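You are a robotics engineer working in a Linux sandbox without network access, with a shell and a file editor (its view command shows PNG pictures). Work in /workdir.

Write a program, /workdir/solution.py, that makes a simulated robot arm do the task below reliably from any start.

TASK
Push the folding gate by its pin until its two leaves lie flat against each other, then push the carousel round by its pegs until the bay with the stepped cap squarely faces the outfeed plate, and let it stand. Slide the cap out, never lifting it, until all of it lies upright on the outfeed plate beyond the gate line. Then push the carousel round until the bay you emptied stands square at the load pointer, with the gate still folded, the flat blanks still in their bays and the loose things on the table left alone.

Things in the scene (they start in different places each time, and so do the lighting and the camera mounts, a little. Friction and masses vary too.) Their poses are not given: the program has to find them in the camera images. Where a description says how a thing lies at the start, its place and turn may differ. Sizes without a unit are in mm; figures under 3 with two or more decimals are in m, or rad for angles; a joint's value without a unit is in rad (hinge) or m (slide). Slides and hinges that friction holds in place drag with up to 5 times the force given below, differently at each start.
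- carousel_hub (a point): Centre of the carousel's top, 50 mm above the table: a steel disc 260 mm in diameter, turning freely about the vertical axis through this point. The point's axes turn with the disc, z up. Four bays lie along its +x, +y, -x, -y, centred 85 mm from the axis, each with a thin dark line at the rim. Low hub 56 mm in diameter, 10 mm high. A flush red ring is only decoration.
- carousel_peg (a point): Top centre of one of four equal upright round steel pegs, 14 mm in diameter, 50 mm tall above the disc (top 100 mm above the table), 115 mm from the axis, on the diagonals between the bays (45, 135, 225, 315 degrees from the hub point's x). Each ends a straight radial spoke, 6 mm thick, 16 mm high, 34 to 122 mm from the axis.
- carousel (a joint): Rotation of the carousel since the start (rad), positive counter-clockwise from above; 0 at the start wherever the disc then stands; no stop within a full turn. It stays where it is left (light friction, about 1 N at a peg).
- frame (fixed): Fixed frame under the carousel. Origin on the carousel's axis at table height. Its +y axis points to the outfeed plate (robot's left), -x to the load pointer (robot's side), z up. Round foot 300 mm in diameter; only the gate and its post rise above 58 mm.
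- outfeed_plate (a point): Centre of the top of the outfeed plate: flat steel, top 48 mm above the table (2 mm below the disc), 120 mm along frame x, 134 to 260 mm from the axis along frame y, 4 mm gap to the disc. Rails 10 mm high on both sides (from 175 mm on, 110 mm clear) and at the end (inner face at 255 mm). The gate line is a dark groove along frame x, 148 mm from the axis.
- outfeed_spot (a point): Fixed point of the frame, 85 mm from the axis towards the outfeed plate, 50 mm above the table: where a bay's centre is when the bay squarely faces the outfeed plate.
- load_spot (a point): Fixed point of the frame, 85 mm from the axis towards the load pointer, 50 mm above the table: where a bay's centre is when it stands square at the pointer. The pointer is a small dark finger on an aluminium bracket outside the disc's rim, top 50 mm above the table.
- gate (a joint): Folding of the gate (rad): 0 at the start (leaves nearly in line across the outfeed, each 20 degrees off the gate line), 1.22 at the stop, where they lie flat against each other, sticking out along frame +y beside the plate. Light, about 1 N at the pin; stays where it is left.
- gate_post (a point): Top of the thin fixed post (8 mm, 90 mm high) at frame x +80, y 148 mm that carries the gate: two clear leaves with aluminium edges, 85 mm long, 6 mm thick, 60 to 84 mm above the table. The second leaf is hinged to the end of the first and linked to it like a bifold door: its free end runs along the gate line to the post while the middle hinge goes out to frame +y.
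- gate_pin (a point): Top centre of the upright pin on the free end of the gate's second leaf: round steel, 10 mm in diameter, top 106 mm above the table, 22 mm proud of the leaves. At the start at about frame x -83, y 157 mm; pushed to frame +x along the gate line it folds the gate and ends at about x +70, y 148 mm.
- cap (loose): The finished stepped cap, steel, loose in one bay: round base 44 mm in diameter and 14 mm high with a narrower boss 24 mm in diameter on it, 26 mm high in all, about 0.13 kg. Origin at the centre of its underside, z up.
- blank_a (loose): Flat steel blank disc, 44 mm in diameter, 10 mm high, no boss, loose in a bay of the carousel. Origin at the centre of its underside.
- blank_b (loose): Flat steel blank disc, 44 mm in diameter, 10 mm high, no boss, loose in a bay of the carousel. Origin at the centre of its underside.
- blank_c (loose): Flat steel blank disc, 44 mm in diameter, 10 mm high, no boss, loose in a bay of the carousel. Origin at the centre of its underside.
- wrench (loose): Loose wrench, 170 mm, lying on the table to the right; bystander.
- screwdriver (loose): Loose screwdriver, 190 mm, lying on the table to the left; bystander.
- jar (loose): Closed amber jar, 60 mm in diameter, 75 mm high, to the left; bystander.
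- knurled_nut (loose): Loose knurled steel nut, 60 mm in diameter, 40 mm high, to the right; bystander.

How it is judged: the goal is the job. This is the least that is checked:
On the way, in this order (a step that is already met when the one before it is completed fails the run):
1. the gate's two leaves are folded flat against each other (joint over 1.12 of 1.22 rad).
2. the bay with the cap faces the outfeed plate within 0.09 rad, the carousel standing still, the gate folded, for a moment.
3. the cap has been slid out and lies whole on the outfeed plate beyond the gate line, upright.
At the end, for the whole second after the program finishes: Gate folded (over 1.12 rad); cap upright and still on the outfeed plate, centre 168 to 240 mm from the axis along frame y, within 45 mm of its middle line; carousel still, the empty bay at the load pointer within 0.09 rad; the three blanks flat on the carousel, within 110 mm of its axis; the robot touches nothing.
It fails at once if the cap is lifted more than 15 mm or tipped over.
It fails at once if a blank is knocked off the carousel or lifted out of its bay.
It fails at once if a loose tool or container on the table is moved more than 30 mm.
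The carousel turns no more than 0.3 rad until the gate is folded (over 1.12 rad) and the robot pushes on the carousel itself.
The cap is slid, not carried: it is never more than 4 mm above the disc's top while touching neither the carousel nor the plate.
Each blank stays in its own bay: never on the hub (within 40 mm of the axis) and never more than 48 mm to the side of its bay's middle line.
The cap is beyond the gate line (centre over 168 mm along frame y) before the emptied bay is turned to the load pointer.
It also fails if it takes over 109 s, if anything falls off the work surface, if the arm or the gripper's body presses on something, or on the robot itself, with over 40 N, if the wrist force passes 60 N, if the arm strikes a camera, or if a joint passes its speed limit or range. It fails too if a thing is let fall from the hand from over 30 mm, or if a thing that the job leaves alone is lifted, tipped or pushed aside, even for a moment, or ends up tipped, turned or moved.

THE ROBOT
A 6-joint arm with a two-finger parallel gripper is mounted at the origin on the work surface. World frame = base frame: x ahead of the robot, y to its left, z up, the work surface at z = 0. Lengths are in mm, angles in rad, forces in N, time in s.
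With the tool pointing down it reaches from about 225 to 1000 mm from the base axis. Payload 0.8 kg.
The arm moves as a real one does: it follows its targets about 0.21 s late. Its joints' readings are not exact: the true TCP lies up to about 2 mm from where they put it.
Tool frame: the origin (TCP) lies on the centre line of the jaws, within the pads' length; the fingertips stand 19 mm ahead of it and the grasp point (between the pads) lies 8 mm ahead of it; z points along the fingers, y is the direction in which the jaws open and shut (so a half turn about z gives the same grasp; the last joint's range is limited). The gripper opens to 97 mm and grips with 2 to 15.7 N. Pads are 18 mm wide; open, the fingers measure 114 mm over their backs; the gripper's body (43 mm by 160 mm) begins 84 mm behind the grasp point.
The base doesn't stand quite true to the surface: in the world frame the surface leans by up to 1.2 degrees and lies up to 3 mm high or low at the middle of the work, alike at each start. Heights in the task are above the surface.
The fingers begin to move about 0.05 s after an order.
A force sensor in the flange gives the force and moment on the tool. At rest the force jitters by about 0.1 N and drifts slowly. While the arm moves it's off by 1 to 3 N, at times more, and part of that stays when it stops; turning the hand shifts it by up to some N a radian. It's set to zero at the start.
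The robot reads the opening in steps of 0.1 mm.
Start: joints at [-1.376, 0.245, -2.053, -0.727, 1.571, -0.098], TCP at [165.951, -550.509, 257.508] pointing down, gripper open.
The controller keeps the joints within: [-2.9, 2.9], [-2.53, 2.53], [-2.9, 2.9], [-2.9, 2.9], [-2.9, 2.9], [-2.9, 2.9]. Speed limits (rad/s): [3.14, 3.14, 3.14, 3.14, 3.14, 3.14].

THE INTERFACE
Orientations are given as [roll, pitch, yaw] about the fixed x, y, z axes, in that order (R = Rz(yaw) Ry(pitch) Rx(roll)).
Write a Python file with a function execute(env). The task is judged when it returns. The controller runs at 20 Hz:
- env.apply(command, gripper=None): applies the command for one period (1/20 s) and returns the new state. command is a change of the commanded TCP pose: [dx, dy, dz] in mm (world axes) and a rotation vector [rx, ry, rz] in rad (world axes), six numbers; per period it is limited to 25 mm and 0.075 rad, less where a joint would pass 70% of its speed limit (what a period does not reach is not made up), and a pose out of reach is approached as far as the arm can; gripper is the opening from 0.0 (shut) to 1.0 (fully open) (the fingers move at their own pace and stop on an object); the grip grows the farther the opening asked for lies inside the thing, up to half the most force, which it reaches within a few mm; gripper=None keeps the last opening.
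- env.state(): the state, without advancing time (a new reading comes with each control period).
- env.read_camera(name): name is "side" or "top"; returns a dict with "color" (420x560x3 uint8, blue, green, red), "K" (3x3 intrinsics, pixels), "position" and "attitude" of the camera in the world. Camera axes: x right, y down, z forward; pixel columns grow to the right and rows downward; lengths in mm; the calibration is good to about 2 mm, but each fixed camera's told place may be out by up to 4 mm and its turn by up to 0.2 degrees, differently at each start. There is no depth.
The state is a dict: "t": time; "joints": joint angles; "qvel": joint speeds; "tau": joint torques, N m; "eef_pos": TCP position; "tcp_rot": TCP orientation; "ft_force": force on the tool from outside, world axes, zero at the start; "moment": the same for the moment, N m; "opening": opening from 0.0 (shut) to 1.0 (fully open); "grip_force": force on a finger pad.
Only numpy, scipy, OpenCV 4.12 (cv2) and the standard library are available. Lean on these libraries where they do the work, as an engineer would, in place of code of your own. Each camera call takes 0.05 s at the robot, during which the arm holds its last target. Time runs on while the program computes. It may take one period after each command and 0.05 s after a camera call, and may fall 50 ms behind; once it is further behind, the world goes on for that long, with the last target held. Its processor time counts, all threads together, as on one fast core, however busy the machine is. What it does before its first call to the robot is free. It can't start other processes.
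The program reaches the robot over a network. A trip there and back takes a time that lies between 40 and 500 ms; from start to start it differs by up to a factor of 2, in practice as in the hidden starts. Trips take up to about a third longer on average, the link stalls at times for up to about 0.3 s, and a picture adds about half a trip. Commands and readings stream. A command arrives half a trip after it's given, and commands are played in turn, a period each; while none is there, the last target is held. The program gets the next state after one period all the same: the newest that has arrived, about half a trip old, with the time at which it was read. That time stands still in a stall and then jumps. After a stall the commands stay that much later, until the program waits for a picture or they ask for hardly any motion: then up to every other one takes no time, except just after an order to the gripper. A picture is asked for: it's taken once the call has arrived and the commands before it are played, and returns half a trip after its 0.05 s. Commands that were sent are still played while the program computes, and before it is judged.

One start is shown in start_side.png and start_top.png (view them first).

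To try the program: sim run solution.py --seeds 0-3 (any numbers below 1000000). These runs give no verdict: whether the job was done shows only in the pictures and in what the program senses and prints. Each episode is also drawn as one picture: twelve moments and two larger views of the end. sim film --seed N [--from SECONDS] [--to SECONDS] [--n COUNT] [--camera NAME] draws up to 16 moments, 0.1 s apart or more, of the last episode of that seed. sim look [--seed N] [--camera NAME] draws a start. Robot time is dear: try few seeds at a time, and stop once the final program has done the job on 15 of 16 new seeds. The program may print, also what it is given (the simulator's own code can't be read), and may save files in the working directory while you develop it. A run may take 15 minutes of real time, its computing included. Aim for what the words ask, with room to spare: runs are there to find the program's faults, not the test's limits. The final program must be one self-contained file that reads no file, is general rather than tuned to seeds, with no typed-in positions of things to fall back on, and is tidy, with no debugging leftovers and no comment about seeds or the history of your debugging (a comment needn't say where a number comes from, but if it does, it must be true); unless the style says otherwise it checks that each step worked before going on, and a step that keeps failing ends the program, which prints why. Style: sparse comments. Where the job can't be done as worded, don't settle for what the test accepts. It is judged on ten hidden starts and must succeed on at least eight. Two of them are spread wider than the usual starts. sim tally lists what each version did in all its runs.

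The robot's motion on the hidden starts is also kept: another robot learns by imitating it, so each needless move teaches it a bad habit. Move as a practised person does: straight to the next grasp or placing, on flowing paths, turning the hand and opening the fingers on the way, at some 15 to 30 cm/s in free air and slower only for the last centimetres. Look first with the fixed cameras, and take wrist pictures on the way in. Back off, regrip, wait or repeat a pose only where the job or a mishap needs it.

View /workdir/start_side.png

View /workdir/start_top.png

```bash
cd /workdir; ls -la; sim --help; sim run --help; sim look --help; sim film --help; nproc; python3 -V
```

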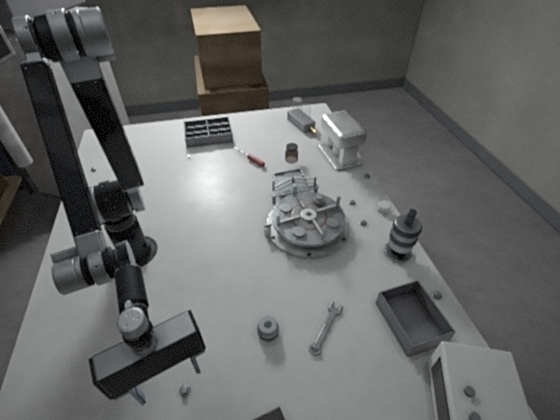

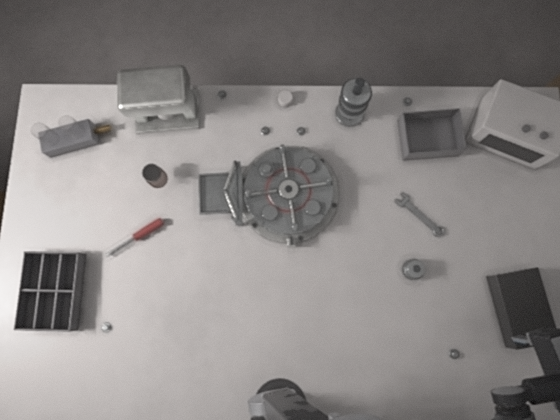

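```text
total 600
drwxr-xr-x  3 agent agent   4096 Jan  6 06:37 .
drwxr-xr-x 23 root  root    4096 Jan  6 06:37 ..
drwxr-xr-x  2 agent agent   4096 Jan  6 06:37 pics
-rw-r--r--  1 agent agent 319153 Jan  1  1970 start_side.png
-rw-r--r--  1 agent agent 280671 Jan  1  1970 start_top.png
usage: sim [-h] {run,look,film,tally} ...

positional arguments:
  {run,look,film,tally}

options:
  -h, --help            show this help message and exit
usage: sim run [-h] [--seeds SEEDS] [--film] program

positional arguments:
  program

options:
  -h, --help     show this help message and exit
  --seeds SEEDS
  --film
usage: sim look [-h] [--seed SEED] [--camera CAMERA]

options:
  -h, --help       show this help message and exit
  --seed SEED
  --camera CAMERA
usage: sim film [-h] [--seed SEED] [--from START] [--to STOP] [--n N]
                [--camera CAMERA]

options:
  -h, --help       show this help message and exit
  --seed SEED
  --from START
  --to STOP
  --n N
  --camera CAMERA
4
Python 3.13.15
```

```bash
cd /workdir; ls pics; python3 -c "
import cv2
a=cv2.imread('start_top.png');b=cv2.imread('start_side.png');print(a.shape)
A=cv2.resize(a[130:260,185:355],None,fx=7,fy=7,interpolation=cv2.INTER_CUBIC)
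B=cv2.resize(b[155:270,245:370],None,fx=8,fy=8,interpolation=cv2.INTER_CUBIC)
cv2.imwrite('/tmp/a.png',A);cv2.imwrite('/tmp/b.png',B)"; sim look --seed 1; sim tally; python3 -c "import matplotlib; print('mpl')"; pip list 2>/dev/null
```

View /tmp/a.png

View /tmp/b.png

```text
(420, 560, 3)
picture: /workdir/pics/look_1.png
no runs yet
Traceback (most recent call last):
  File "<string>", line 1, in <module>
    import matplotlib; print('mpl')
    ^^^^^^^^^^^^^^^^^
ModuleNotFoundError: No module named 'matplotlib'
```

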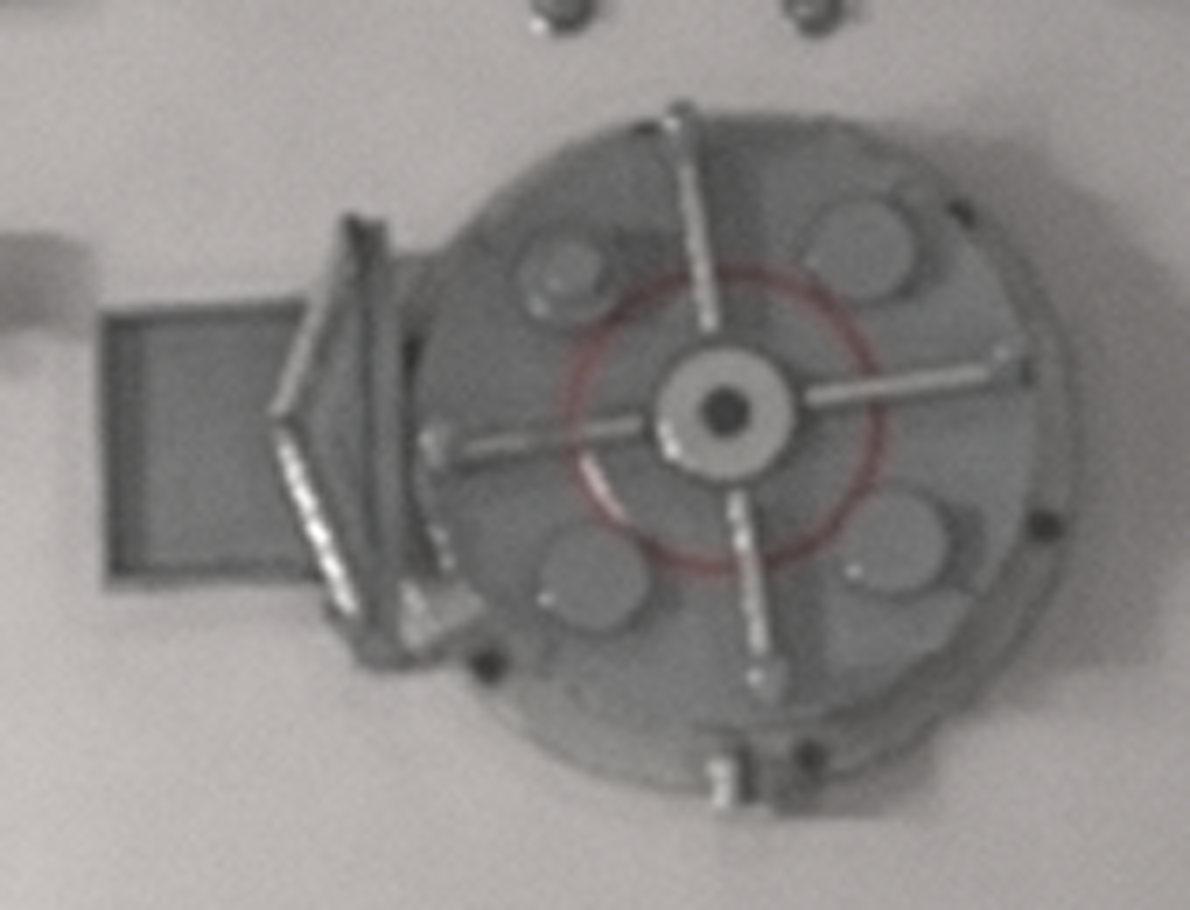

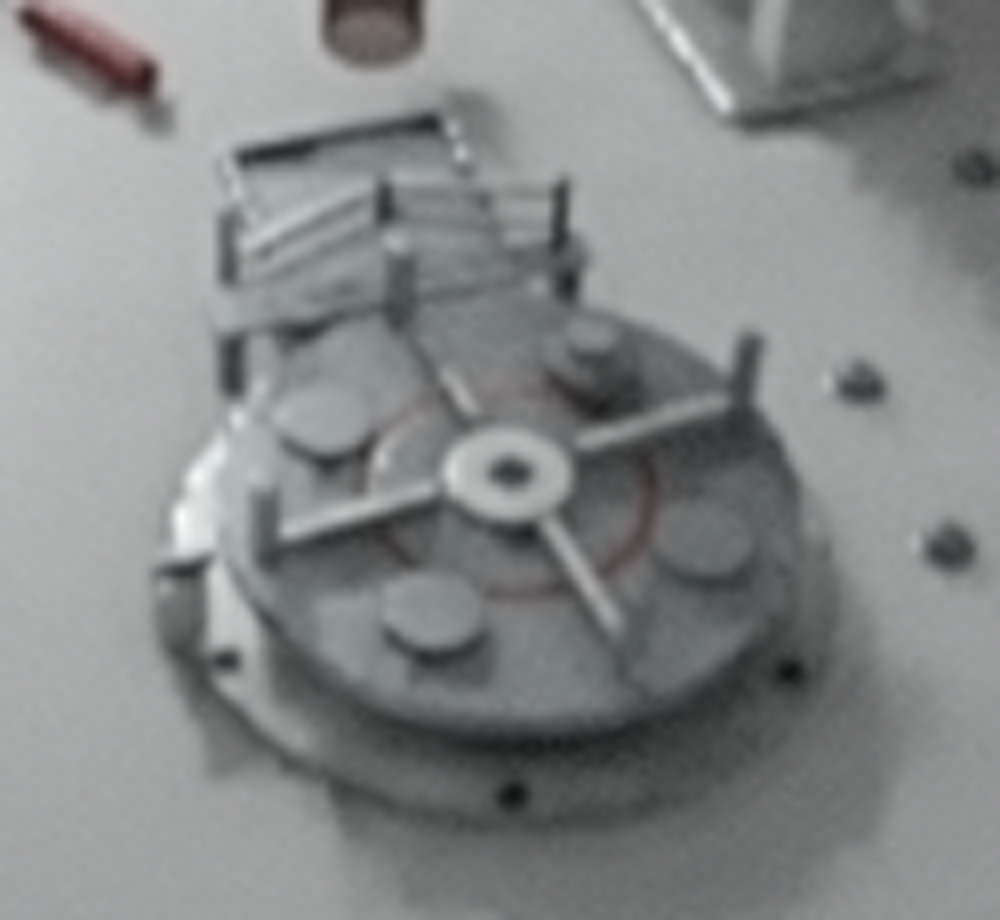

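View /workdir/pics/look_1.png

```bash
cd /workdir; mkdir -p data; cat > grab.py <<'E'
import numpy as np, time, os, pickle
def execute(env):
    s=env.state(); print(s)
    out={'state':s,'top':[],'side':[]}
    for i in range(3):
        for n in ('top','side'):
            c=env.read_camera(n); out[n].append(c); print(n, env.state()['t'])
    for n in ('top','side'):
        print({k:v for k,v in out[n][0].items() if k!='color'})
    k=len([f for f in os.listdir('data') if f.endswith('.pkl')])
    pickle.dump(out,open('data/g_%d_%d.pkl'%(time.time()*1000,os.getpid()),'wb'))
E
time sim run grab.py --seeds 0-1; ls data pics
```

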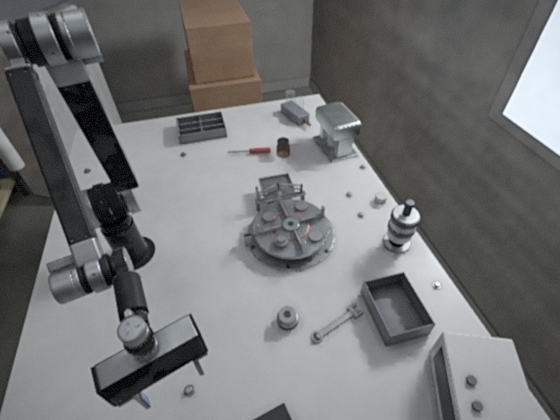

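```text
seed 0: ran (3.64 s)
  peaks (forces smoothed over 0.04 s; joint_speed as a share of its limit): {'wrist_N': 0.02, 'joint_speed': 0.0}
  printed:
    {'t': 0.0, 'joints': array([-1.37641426,  0.24579271, -2.05319478, -0.72615704,  1.57078941,
           -0.09841021]), 'qvel': array([ 0.00037545, -0.00019318, -0.00075959, -0.00035299, -0.0006608 ,
           -0.00017042]), 'tau': array([ 1.58582483e-01, -1.84088985e+01,  1.00701796e+01, -1.49920313e+00,
            6.36637326e-03,  2.99054799e-03]), 'eef_pos': array([ 165.85230009, -550.06220812,  256.74529904]), 'tcp_rot': array([-3.14139968e+00,  2.02496406e-03, -1.27800385e+00]), 'ft_force': array([0., 0., 0.]), 'moment': array([-8.50271696e-05, -1.19635944e-03,  7.23690267e-04]), 'grip_force': 0.0, 'opening': 0.9995443247721624}
    top 0.2833
    side 0.6583
    top 1.0583
    side 1.4417
    top 1.8417
    side 2.2333
    {'K': array([[423.0102031 ,   0.        , 276.91106078],
           [  0.        , 423.0102031 , 216.6884854 ],
           [  0.        ,   0.        ,   1.        ]]), 'position': array([ 314.27600381,  -10.7155888 , 1214.3254252 ]), 'attitude': array([-2.96267367e+00, -1.04243947e-03, -1.57664764e+00])}
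    {'K': array([[349.77723059,   0.        , 280.62241433],
           [  0.        , 349.77723059, 203.15005079],
           [  0.        ,   0.        ,   1.        ]]), 'position': array([ 325.92620349, -831.59424212,  923.4897923 ]), 'attitude': array([-2.35024812,  0.0050403 , -0.23792854])}
seed 1: ran (3.77 s)
  peaks (forces smoothed over 0.04 s; joint_speed as a share of its limit): {'wrist_N': 0.02, 'joint_speed': 0.0}
  printed:
    {'t': 0.0, 'joints': array([-1.37640939,  0.24579717, -2.05320158, -0.72616189,  1.57079079,
           -0.09839731]), 'qvel': array([-2.21607138e-04,  2.27704347e-04, -6.32250454e-04, -2.95847031e-05,
            1.00060744e-03,  5.82925667e-04]), 'tau': array([ 1.60227085e-01, -1.84188434e+01,  1.00739332e+01, -1.49807686e+00,
            1.47469005e-02,  7.01937380e-03]), 'eef_pos': array([ 165.85482065, -550.05921559,  256.74038431]), 'tcp_rot': array([-3.14139770e+00,  2.03121269e-03, -1.27801187e+00]), 'ft_force': array([0., 0., 0.]), 'moment': array([0.01386649, 0.00924379, 0.00522504]), 'grip_force': 0.0, 'opening': 0.9995443247721624}
    top 0.2833
    side 0.7
    top 1.1167
    side 1.525
    top 1.9417
    side 2.3417
    {'K': array([[423.0102031 ,   0.        , 276.91106078],
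           [  0.        , 423.0102031 , 216.6884854 ],
           [  0.        ,   0.        ,   1.        ]]), 'position': array([ 2.99523012e+02, -9.18217170e-01,  1.23716453e+03]), 'attitude': array([-2.95480082,  0.00829293, -1.61301805])}
    {'K': array([[349.77723059,   0.        , 280.62241433],
           [  0.        , 349.77723059, 203.15005079],
           [  0.        ,   0.        ,   1.        ]]), 'position': array([ 325.61143791, -817.0700399 ,  937.68563837]), 'attitude': array([-2.36128997,  0.03146595, -0.2620981 ])}
2 run
data:
g_1799217468453_956.pkl
g_1799217469042_955.pkl

pics:
look_1.png

real	0m3.756s
user	0m0.022s
sys	0m0.007s
```

```bash
cd /workdir; sed -i 's/^    for n in (.top.,.side.):$/    for n in ():/; s/; print(s)//; s/; print(n, env.state()\[.t.\])//; s/range(3)/range(2)/' grab.py; sed -i 's/^    k=len.*/    print(env.state()["t"])/' grab.py; cat grab.py;  sim run grab.py --seeds 2-23 | grep -v -e peaks -e printed; ls data | wc -l; sim tally
```

```text
import numpy as np, time, os, pickle
def execute(env):
    s=env.state()
    out={'state':s,'top':[],'side':[]}
    for i in range(2):
        for n in ('top','side'):
            c=env.read_camera(n); out[n].append(c)
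    for n in ():
        print({k:v for k,v in out[n][0].items() if k!='color'})
    print(env.state()["t"])
    pickle.dump(out,open('data/g_%d_%d.pkl'%(time.time()*1000,os.getpid()),'wb'))
seed 2: ran (2.61 s)
    1.2167
seed 3: ran (2.59 s)
    1.2
seed 4: ran (2.85 s)
    1.4417
seed 5: ran (3.27 s)
    1.825
seed 6: ran (3.07 s)
    1.6417
seed 7: ran (3.17 s)
    1.7333
seed 8: ran (2.81 s)
    1.4
seed 9: ran (2.66 s)
    1.2667
seed 10: ran (3.4 s)
    1.95
seed 11: ran (2.58 s)
    1.1917
seed 12: ran (2.48 s)
    1.0917
seed 13: ran (3.03 s)
    1.6
seed 14: ran (2.81 s)
    1.4
seed 15: ran (3.01 s)
    1.5833
seed 16: ran (3.14 s)
    1.7
seed 17: ran (2.86 s)
    1.45
seed 18: ran (2.82 s)
    1.4083
seed 19: ran (2.58 s)
    1.2
seed 20: ran (2.93 s)
    1.5167
seed 21: ran (2.58 s)
    1.1917
seed 22: ran (2.96 s)
    1.5417
seed 23: ran (2.75 s)
    1.35
22 run
24
version 1, grab.py: 2 runs, on seeds 0-1; peak wrist force 0 N, highest fall 0 mm, largest shift of a thing to be left alone 0 mm
version 2, grab.py: 22 runs, on seeds 2-23; peak wrist force 0 N, highest fall 0 mm, largest shift of a thing to be left alone 0 mm
The program as it stands hasn't run.
```

```bash
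cd /workdir; cat > /tmp/lib.py <<'E'
import numpy as np, cv2, pickle, glob
from scipy.spatial.transform import Rotation as Rot
D=[pickle.load(open(f,'rb')) for f in sorted(glob.glob('/workdir/data/g_*.pkl'))]
def proj(c,P):
    R=Rot.from_euler('xyz',c['attitude']).as_matrix()
    q=(np.asarray(P,float)-c['position'])@R
    return (q[...,:2]/q[...,2:])*[c['K'][0,0],c['K'][1,1]]+c['K'][:2,2]
def ortho(c,img,cx,cy,z,half,res):
    g=np.arange(-half,half,res)
    X,Y=np.meshgrid(cx-g,cy-g,indexing='ij')
    uv=proj(c,np.stack([X,Y,np.full_like(X,z)],-1)).astype(np.float32)
    return cv2.remap(img,uv[...,0],uv[...,1],cv2.INTER_CUBIC)
def tile(L,n):
    while len(L)%n: L.append(np.zeros_like(L[0]))
    return np.vstack([np.hstack(L[i:i+n]) for i in range(0,len(L),n)])
E
cd /tmp; python3 -c "
from lib import *
for n in ('top','side'):
  L=[ortho(d[n][0],d[n][0]['color'],570,20,50,300,1.8) for d in D]
  cv2.imwrite(n+'.png',tile(L,6))
for d in D: print(d['top'][0]['position'].round(),d['side'][0]['position'].round(), np.std(d['top'][0]['color'].astype(float)-d['top'][1]['color'])/1.41)
"
```

View /tmp/top.png

View /tmp/side.png

```text
[ 3.000e+02 -1.000e+00  1.237e+03] [ 326. -817.  938.] 1.9345797067731563
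[ 314.  -11. 1214.] [ 326. -832.  923.] 1.8736640254580494
[ 309.   17. 1240.] [ 322. -814.  959.] 1.9283058708527117
[ 323.    0. 1241.] [ 306. -810.  924.] 1.8415973963580696
[ 300.  -14. 1241.] [ 342. -844.  952.] 1.830424709339369
[ 308.   12. 1228.] [ 310. -820.  942.] 1.922550054941726
[ 308.   -2. 1241.] [ 340. -816.  947.] 1.8155676226320092
[ 336.  -15. 1229.] [ 327. -833.  935.] 1.8974657988250225
[ 330.    9. 1231.] [ 342. -829.  961.] 1.955937491876174
[ 297.   -9. 1221.] [ 308. -837.  943.] 1.8353624293708144
[ 319.    6. 1230.] [ 310. -814.  955.] 1.866052345230442
[ 307.   -8. 1247.] [ 332. -834.  964.] 1.8753229738133599
[ 333.   -4. 1242.] [ 313. -825.  952.] 1.8840089162259486
[ 335.   -9. 1247.] [ 344. -815.  961.] 1.9351689444188525
[ 330.   -2. 1233.] [ 318. -835.  941.] 1.9887783060037787
[ 305.    4. 1241.] [ 321. -821.  953.] 1.8489893738197656
[ 338.   11. 1226.] [ 322. -840.  925.] 1.8385016504231113
[ 311.  -23. 1238.] [ 343. -842.  928.] 1.8614503531008257
[ 331.   -9. 1236.] [ 324. -832.  948.] 1.8699471233425222
[ 319.  -17. 1241.] [ 315. -823.  957.] 1.8871711075912208
[ 330.   16. 1224.] [ 319. -818.  942.] 1.8487920802187148
[ 331.   17. 1241.] [ 315. -842.  934.] 1.8932569096780296
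[ 322.    4. 1249.] [ 311. -835.  953.] 1.8736443665843396
[ 304.  -12. 1213.] [ 323. -830.  943.] 1.9015376266489479
```

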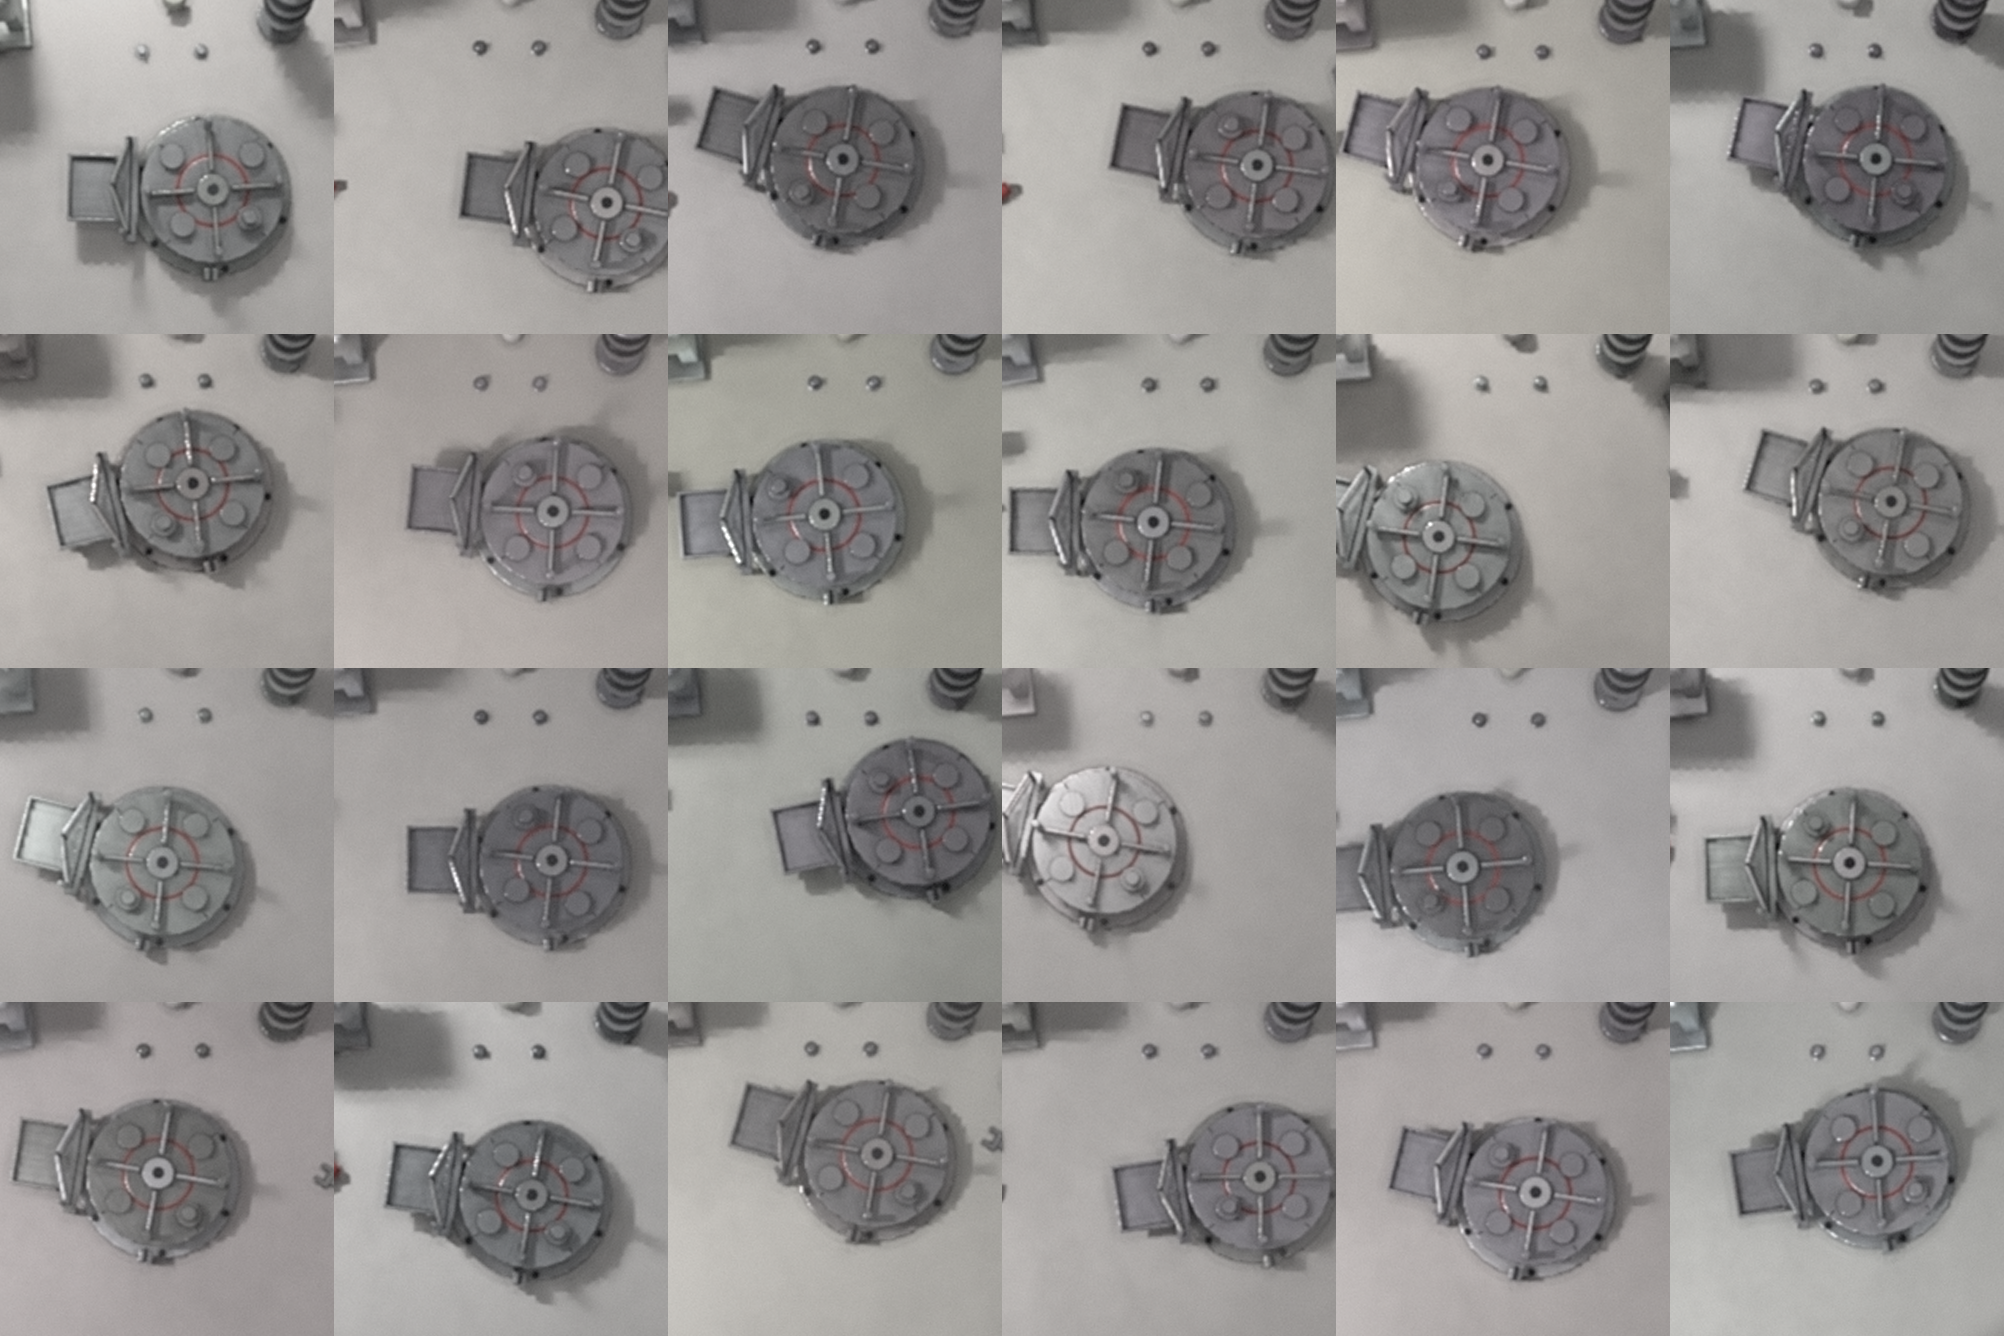

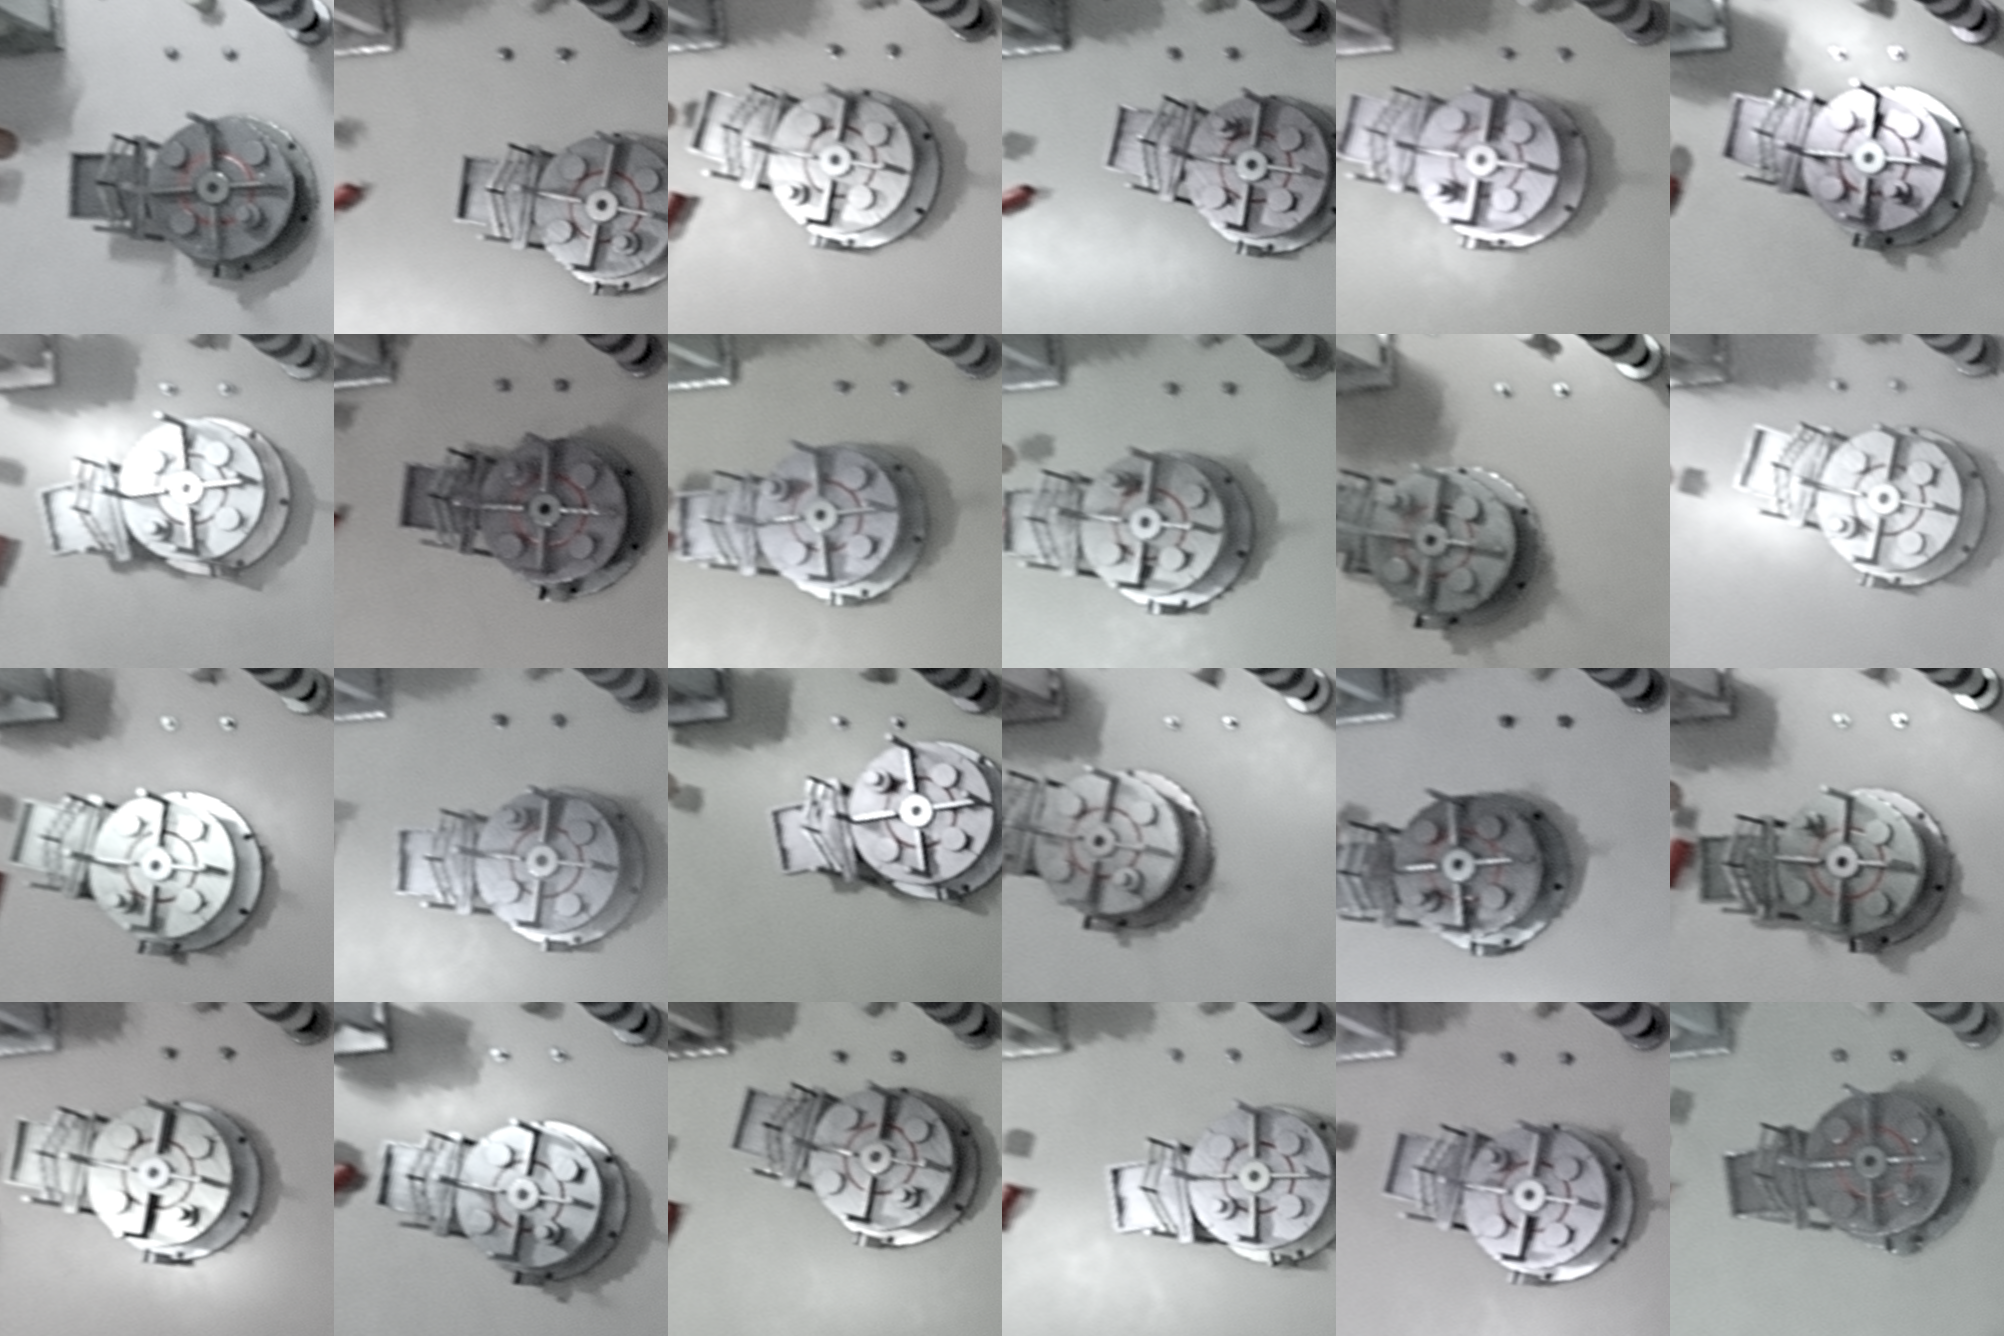

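```bash
cd /tmp; cat > p1.py <<'E'
from lib import *
from scipy.ndimage import map_coordinates as mc
from scipy.optimize import minimize
def samp(c,img,P):
    uv=proj(c,P); return mc(img,[uv[...,1],uv[...,0]],order=1,mode='nearest')
def red(c):
    f=c['color'].astype(np.float32); return f[...,2]-.5*(f[...,0]+f[...,1])
def gray(c): return c['color'].astype(np.float32).mean(2)
def circ(x,y,r,z,n=90):
    a=np.arange(n)*2*np.pi/n
    return np.stack([x+r*np.cos(a),y+r*np.sin(a),np.full(n,z)],-1)
res=[]
for d in D:
    c=d['top'][0]; o=ortho(c,red(c),570,0,50,350,2.)
    g=np.arange(-45,46)*2.; rr=np.hypot(*np.meshgrid(g,g))
    k=np.exp(-((rr-62)/4)**2)-.5*np.exp(-((rr-50)/4)**2)*62/50-.5*np.exp(-((rr-74)/4)**2)*62/74
    s=cv2.filter2D(np.clip(o,-10,25),-1,k.astype(np.float32)); i,j=np.unravel_index(s.argmax(),s.shape)
    x,y=570+350-2*i,350-2*j
    row=[]
    for n in ('top','side'):
        c=d[n][0]; R=cv2.GaussianBlur(red(c),(0,0),.8); G=cv2.GaussianBlur(gray(c),(0,0),.7)
        f=lambda p:-(samp(c,R,circ(p[0],p[1],p[2],50))).mean()
        p=minimize(f,[x,y,62],method='Nelder-Mead',options=dict(initial_simplex=np.array([x,y,62])+np.vstack([np.zeros(3),3*np.eye(3)]))).x
        f=lambda p:samp(c,G,circ(p[0],p[1],6,60)).mean()-samp(c,G,circ(p[0],p[1],17,60)).mean()
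        q=minimize(f,p[:2],method='Nelder-Mead',options=dict(initial_simplex=p[:2]+np.vstack([np.zeros(2),3*np.eye(2)]))).x
        row+=[*p,*(q-p[:2])]
    c=d['top'][0];G=gray(c);x,y=row[:2]
    def pl(a):
        u=np.array([np.cos(a),np.sin(a)]);v=np.array([-u[1],u[0]]);t=0
        for s in(-1,1):
            for w,e in((64,1),(56,-1)):
                P=np.array([x,y])+s*w*u+np.linspace(190,255,20)[:,None]*v
                t+=e*samp(c,G,np.c_[P,np.full(20,52)]).mean()
        return t
    A=np.arange(-.6,.6,.003); ya=A[np.argmax([pl(a) for a in A])]
    def sp(a):
        t=0
        for k in range(4):
            b=a+k*np.pi/2;u=np.array([np.cos(b),np.sin(b)]);v=np.array([-u[1],u[0]])
            for w,e in((0,2),(6,-1),(-6,-1)):
                P=np.array([x,y])+w*v+np.linspace(38,100,20)[:,None]*u
                t+=e*samp(c,G,np.c_[P,np.full(20,66)]).mean()
        return t
    A=np.arange(-.78,.78,.003); sa=A[np.argmax([sp(a) for a in A])]
    row+=[ya,sa]; res.append(row)
    print(np.round(row[:5],1),np.round(np.array(row[5:7])-row[:2],1),np.round(row[7:10],1),round(ya,3),round(sa-ya,3))
res=np.array(res);np.save('res.npy',res)
dd=res[:,5:7]-res[:,:2];print(dd.mean(0),dd.std(0))
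def rot(c,x,y,a,z,half=280,r=.6):
    g=np.arange(-half,half,r);X,Y=np.meshgrid(-g,-g,indexing='ij')
    P=np.stack([x+X*np.cos(a)-Y*np.sin(a),y+X*np.sin(a)+Y*np.cos(a),np.full_like(X,z)],-1)
    uv=proj(c,P).astype(np.float32);return cv2.remap(c['color'],uv[...,0],uv[...,1],cv2.INTER_CUBIC).astype(np.float32)
a=np.mean([rot(d['top'][0],r[0],r[1],r[10],50) for d,r in zip(D,res)],0)
b=np.mean([rot(d['top'][0],r[0],r[1],r[11],60) for d,r in zip(D,res)],0)
a2=np.mean([rot(d['side'][0],r[5],r[6],r[10],50) for d,r in zip(D,res)],0)
b2=np.mean([rot(d['side'][0],r[5],r[6],r[11],60) for d,r in zip(D,res)],0)
cv2.imwrite('a.png',np.clip((tile([a,b,a2,b2],2)-50)*1.8,0,255))
E
python3 p1.py
```

View /tmp/a.png

```text
[528.4 -61.6  62.8  -0.9  -0.9] [ 3.2 -8.7] [62.7 -0.8 -0.3] -0.003 0.075
[ 5.040e+02 -1.688e+02  6.290e+01  3.000e-01 -1.000e-01] [-4.7  0.6] [63.1  0.2 -0.6] -0.129 -0.066
[ 5.818e+02  6.500e+00  6.310e+01  5.000e-01 -9.000e-01] [-0.7  5.7] [62.7 -0.7 -1.7] -0.3 0.135
[ 5.716e+02 -1.368e+02  6.280e+01  4.000e-01 -1.100e+00] [-0.5  1.4] [62.4  0.3 -0.9] -0.21 0.069
[ 5.805e+02  4.740e+01  6.260e+01  2.000e-01 -5.000e-01] [0.6 3.9] [62.2 -0.7 -1.8] -0.27 0.099
[583.1 -48.8  62.8  -0.6  -0.6] [1.3 4.5] [63.6 -1.1 -1.4] -0.216 0.129
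[ 5.995e+02 -2.580e+01  6.280e+01  0.000e+00 -4.000e-01] [-5.5 -4.5] [58.9 -3.6  7.1] 0.246 -0.135
[ 5.493e+02 -7.280e+01  6.320e+01  7.000e-01 -5.000e-01] [3.6 5.7] [62.7  0.2 -0.6] -0.117 0.069
[ 5.447e+02  3.920e+01  6.310e+01  3.000e-01 -6.000e-01] [-1.3 -2.7] [62.1 -0.7  0.5] 0.078 0.033
[ 5.305e+02  4.800e+01  6.290e+01  1.000e-01 -4.000e-01] [0.1 6. ] [62.6 -1.5 -1. ] -0.009 -0.099
[ 5.047e+02  1.352e+02  6.280e+01 -1.000e-01 -7.000e-01] [-6.7  4.8] [62.  -0.2  0. ] -0.225 0.093
[ 5.67e+02 -7.64e+01  6.30e+01  4.00e-01 -8.00e-01] [5.7 4.4] [62.5 -0.2 -0.7] -0.297 0.105
[ 5.192e+02  2.860e+01  6.310e+01 -3.000e-01 -5.000e-01] [-10.2   6. ] [58.9  4.4 -3.2] -0.225 0.132
[ 5.231e+02 -7.070e+01  6.290e+01  3.000e-01 -3.000e-01] [0.1 9.9] [62.7 -1.4 -0.4] -0.009 -0.102
[ 6.105e+02 -1.293e+02  6.290e+01  1.000e-01 -1.100e+00] [ 0.7 -2.9] [63.1 -0.3 -2. ] 0.219 -0.069
[ 5.579e+02  1.365e+02  6.290e+01 -3.000e-01 -4.000e-01] [-1.1  0.4] [62.5 -0.1 -2. ] 0.348 -0.531
[ 5.112e+02  9.240e+01  6.290e+01  3.000e-01 -6.000e-01] [ 4.  -0.5] [62.9 -0.5 -1.3] 0.099 -0.015
[ 5.182e+02 -2.500e+00  6.300e+01 -3.000e-01 -2.000e-01] [1.1 4.8] [62.6  0.2 -0.9] 0.057 -0.12
[ 5.609e+02  3.590e+01  6.270e+01  9.000e-01 -4.000e-01] [1.1 0.4] [62.8 -1.1 -1.2] -0.156 -0.018
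[ 5.221e+02 -3.480e+01  6.280e+01 -3.000e-01 -8.000e-01] [-0.6  8.4] [63.   0.6 -1.3] -0.141 -0.024
[595.5 -54.7  63.1  -0.   -1. ] [-6.4 -6.1] [62.1 -0.2 -0.5] -0.282 0.117
[ 5.542e+02 -1.419e+02  6.300e+01  2.000e-01 -3.000e-01] [0.9 0.8] [62.  -0.4 -0.1] 0.159 -0.15
[ 5.269e+02 -3.780e+01  6.300e+01 -3.000e-01 -3.000e-01] [-5.7  3.3] [62.5  0.2 -1.4] -0.249 0.09
[ 5.817e+02 -5.160e+01  6.300e+01  6.000e-01 -5.000e-01] [-1.1  4.7] [63.   0.8 -0.7] 0.15 -0.09
[-0.91523038  2.08693164] [3.75128897 4.49949608]
[ WARN:0@13.146] global loadsave.cpp:1063 imwrite_ Unsupported depth image for selected encoder is fallbacked to CV_8U.
```

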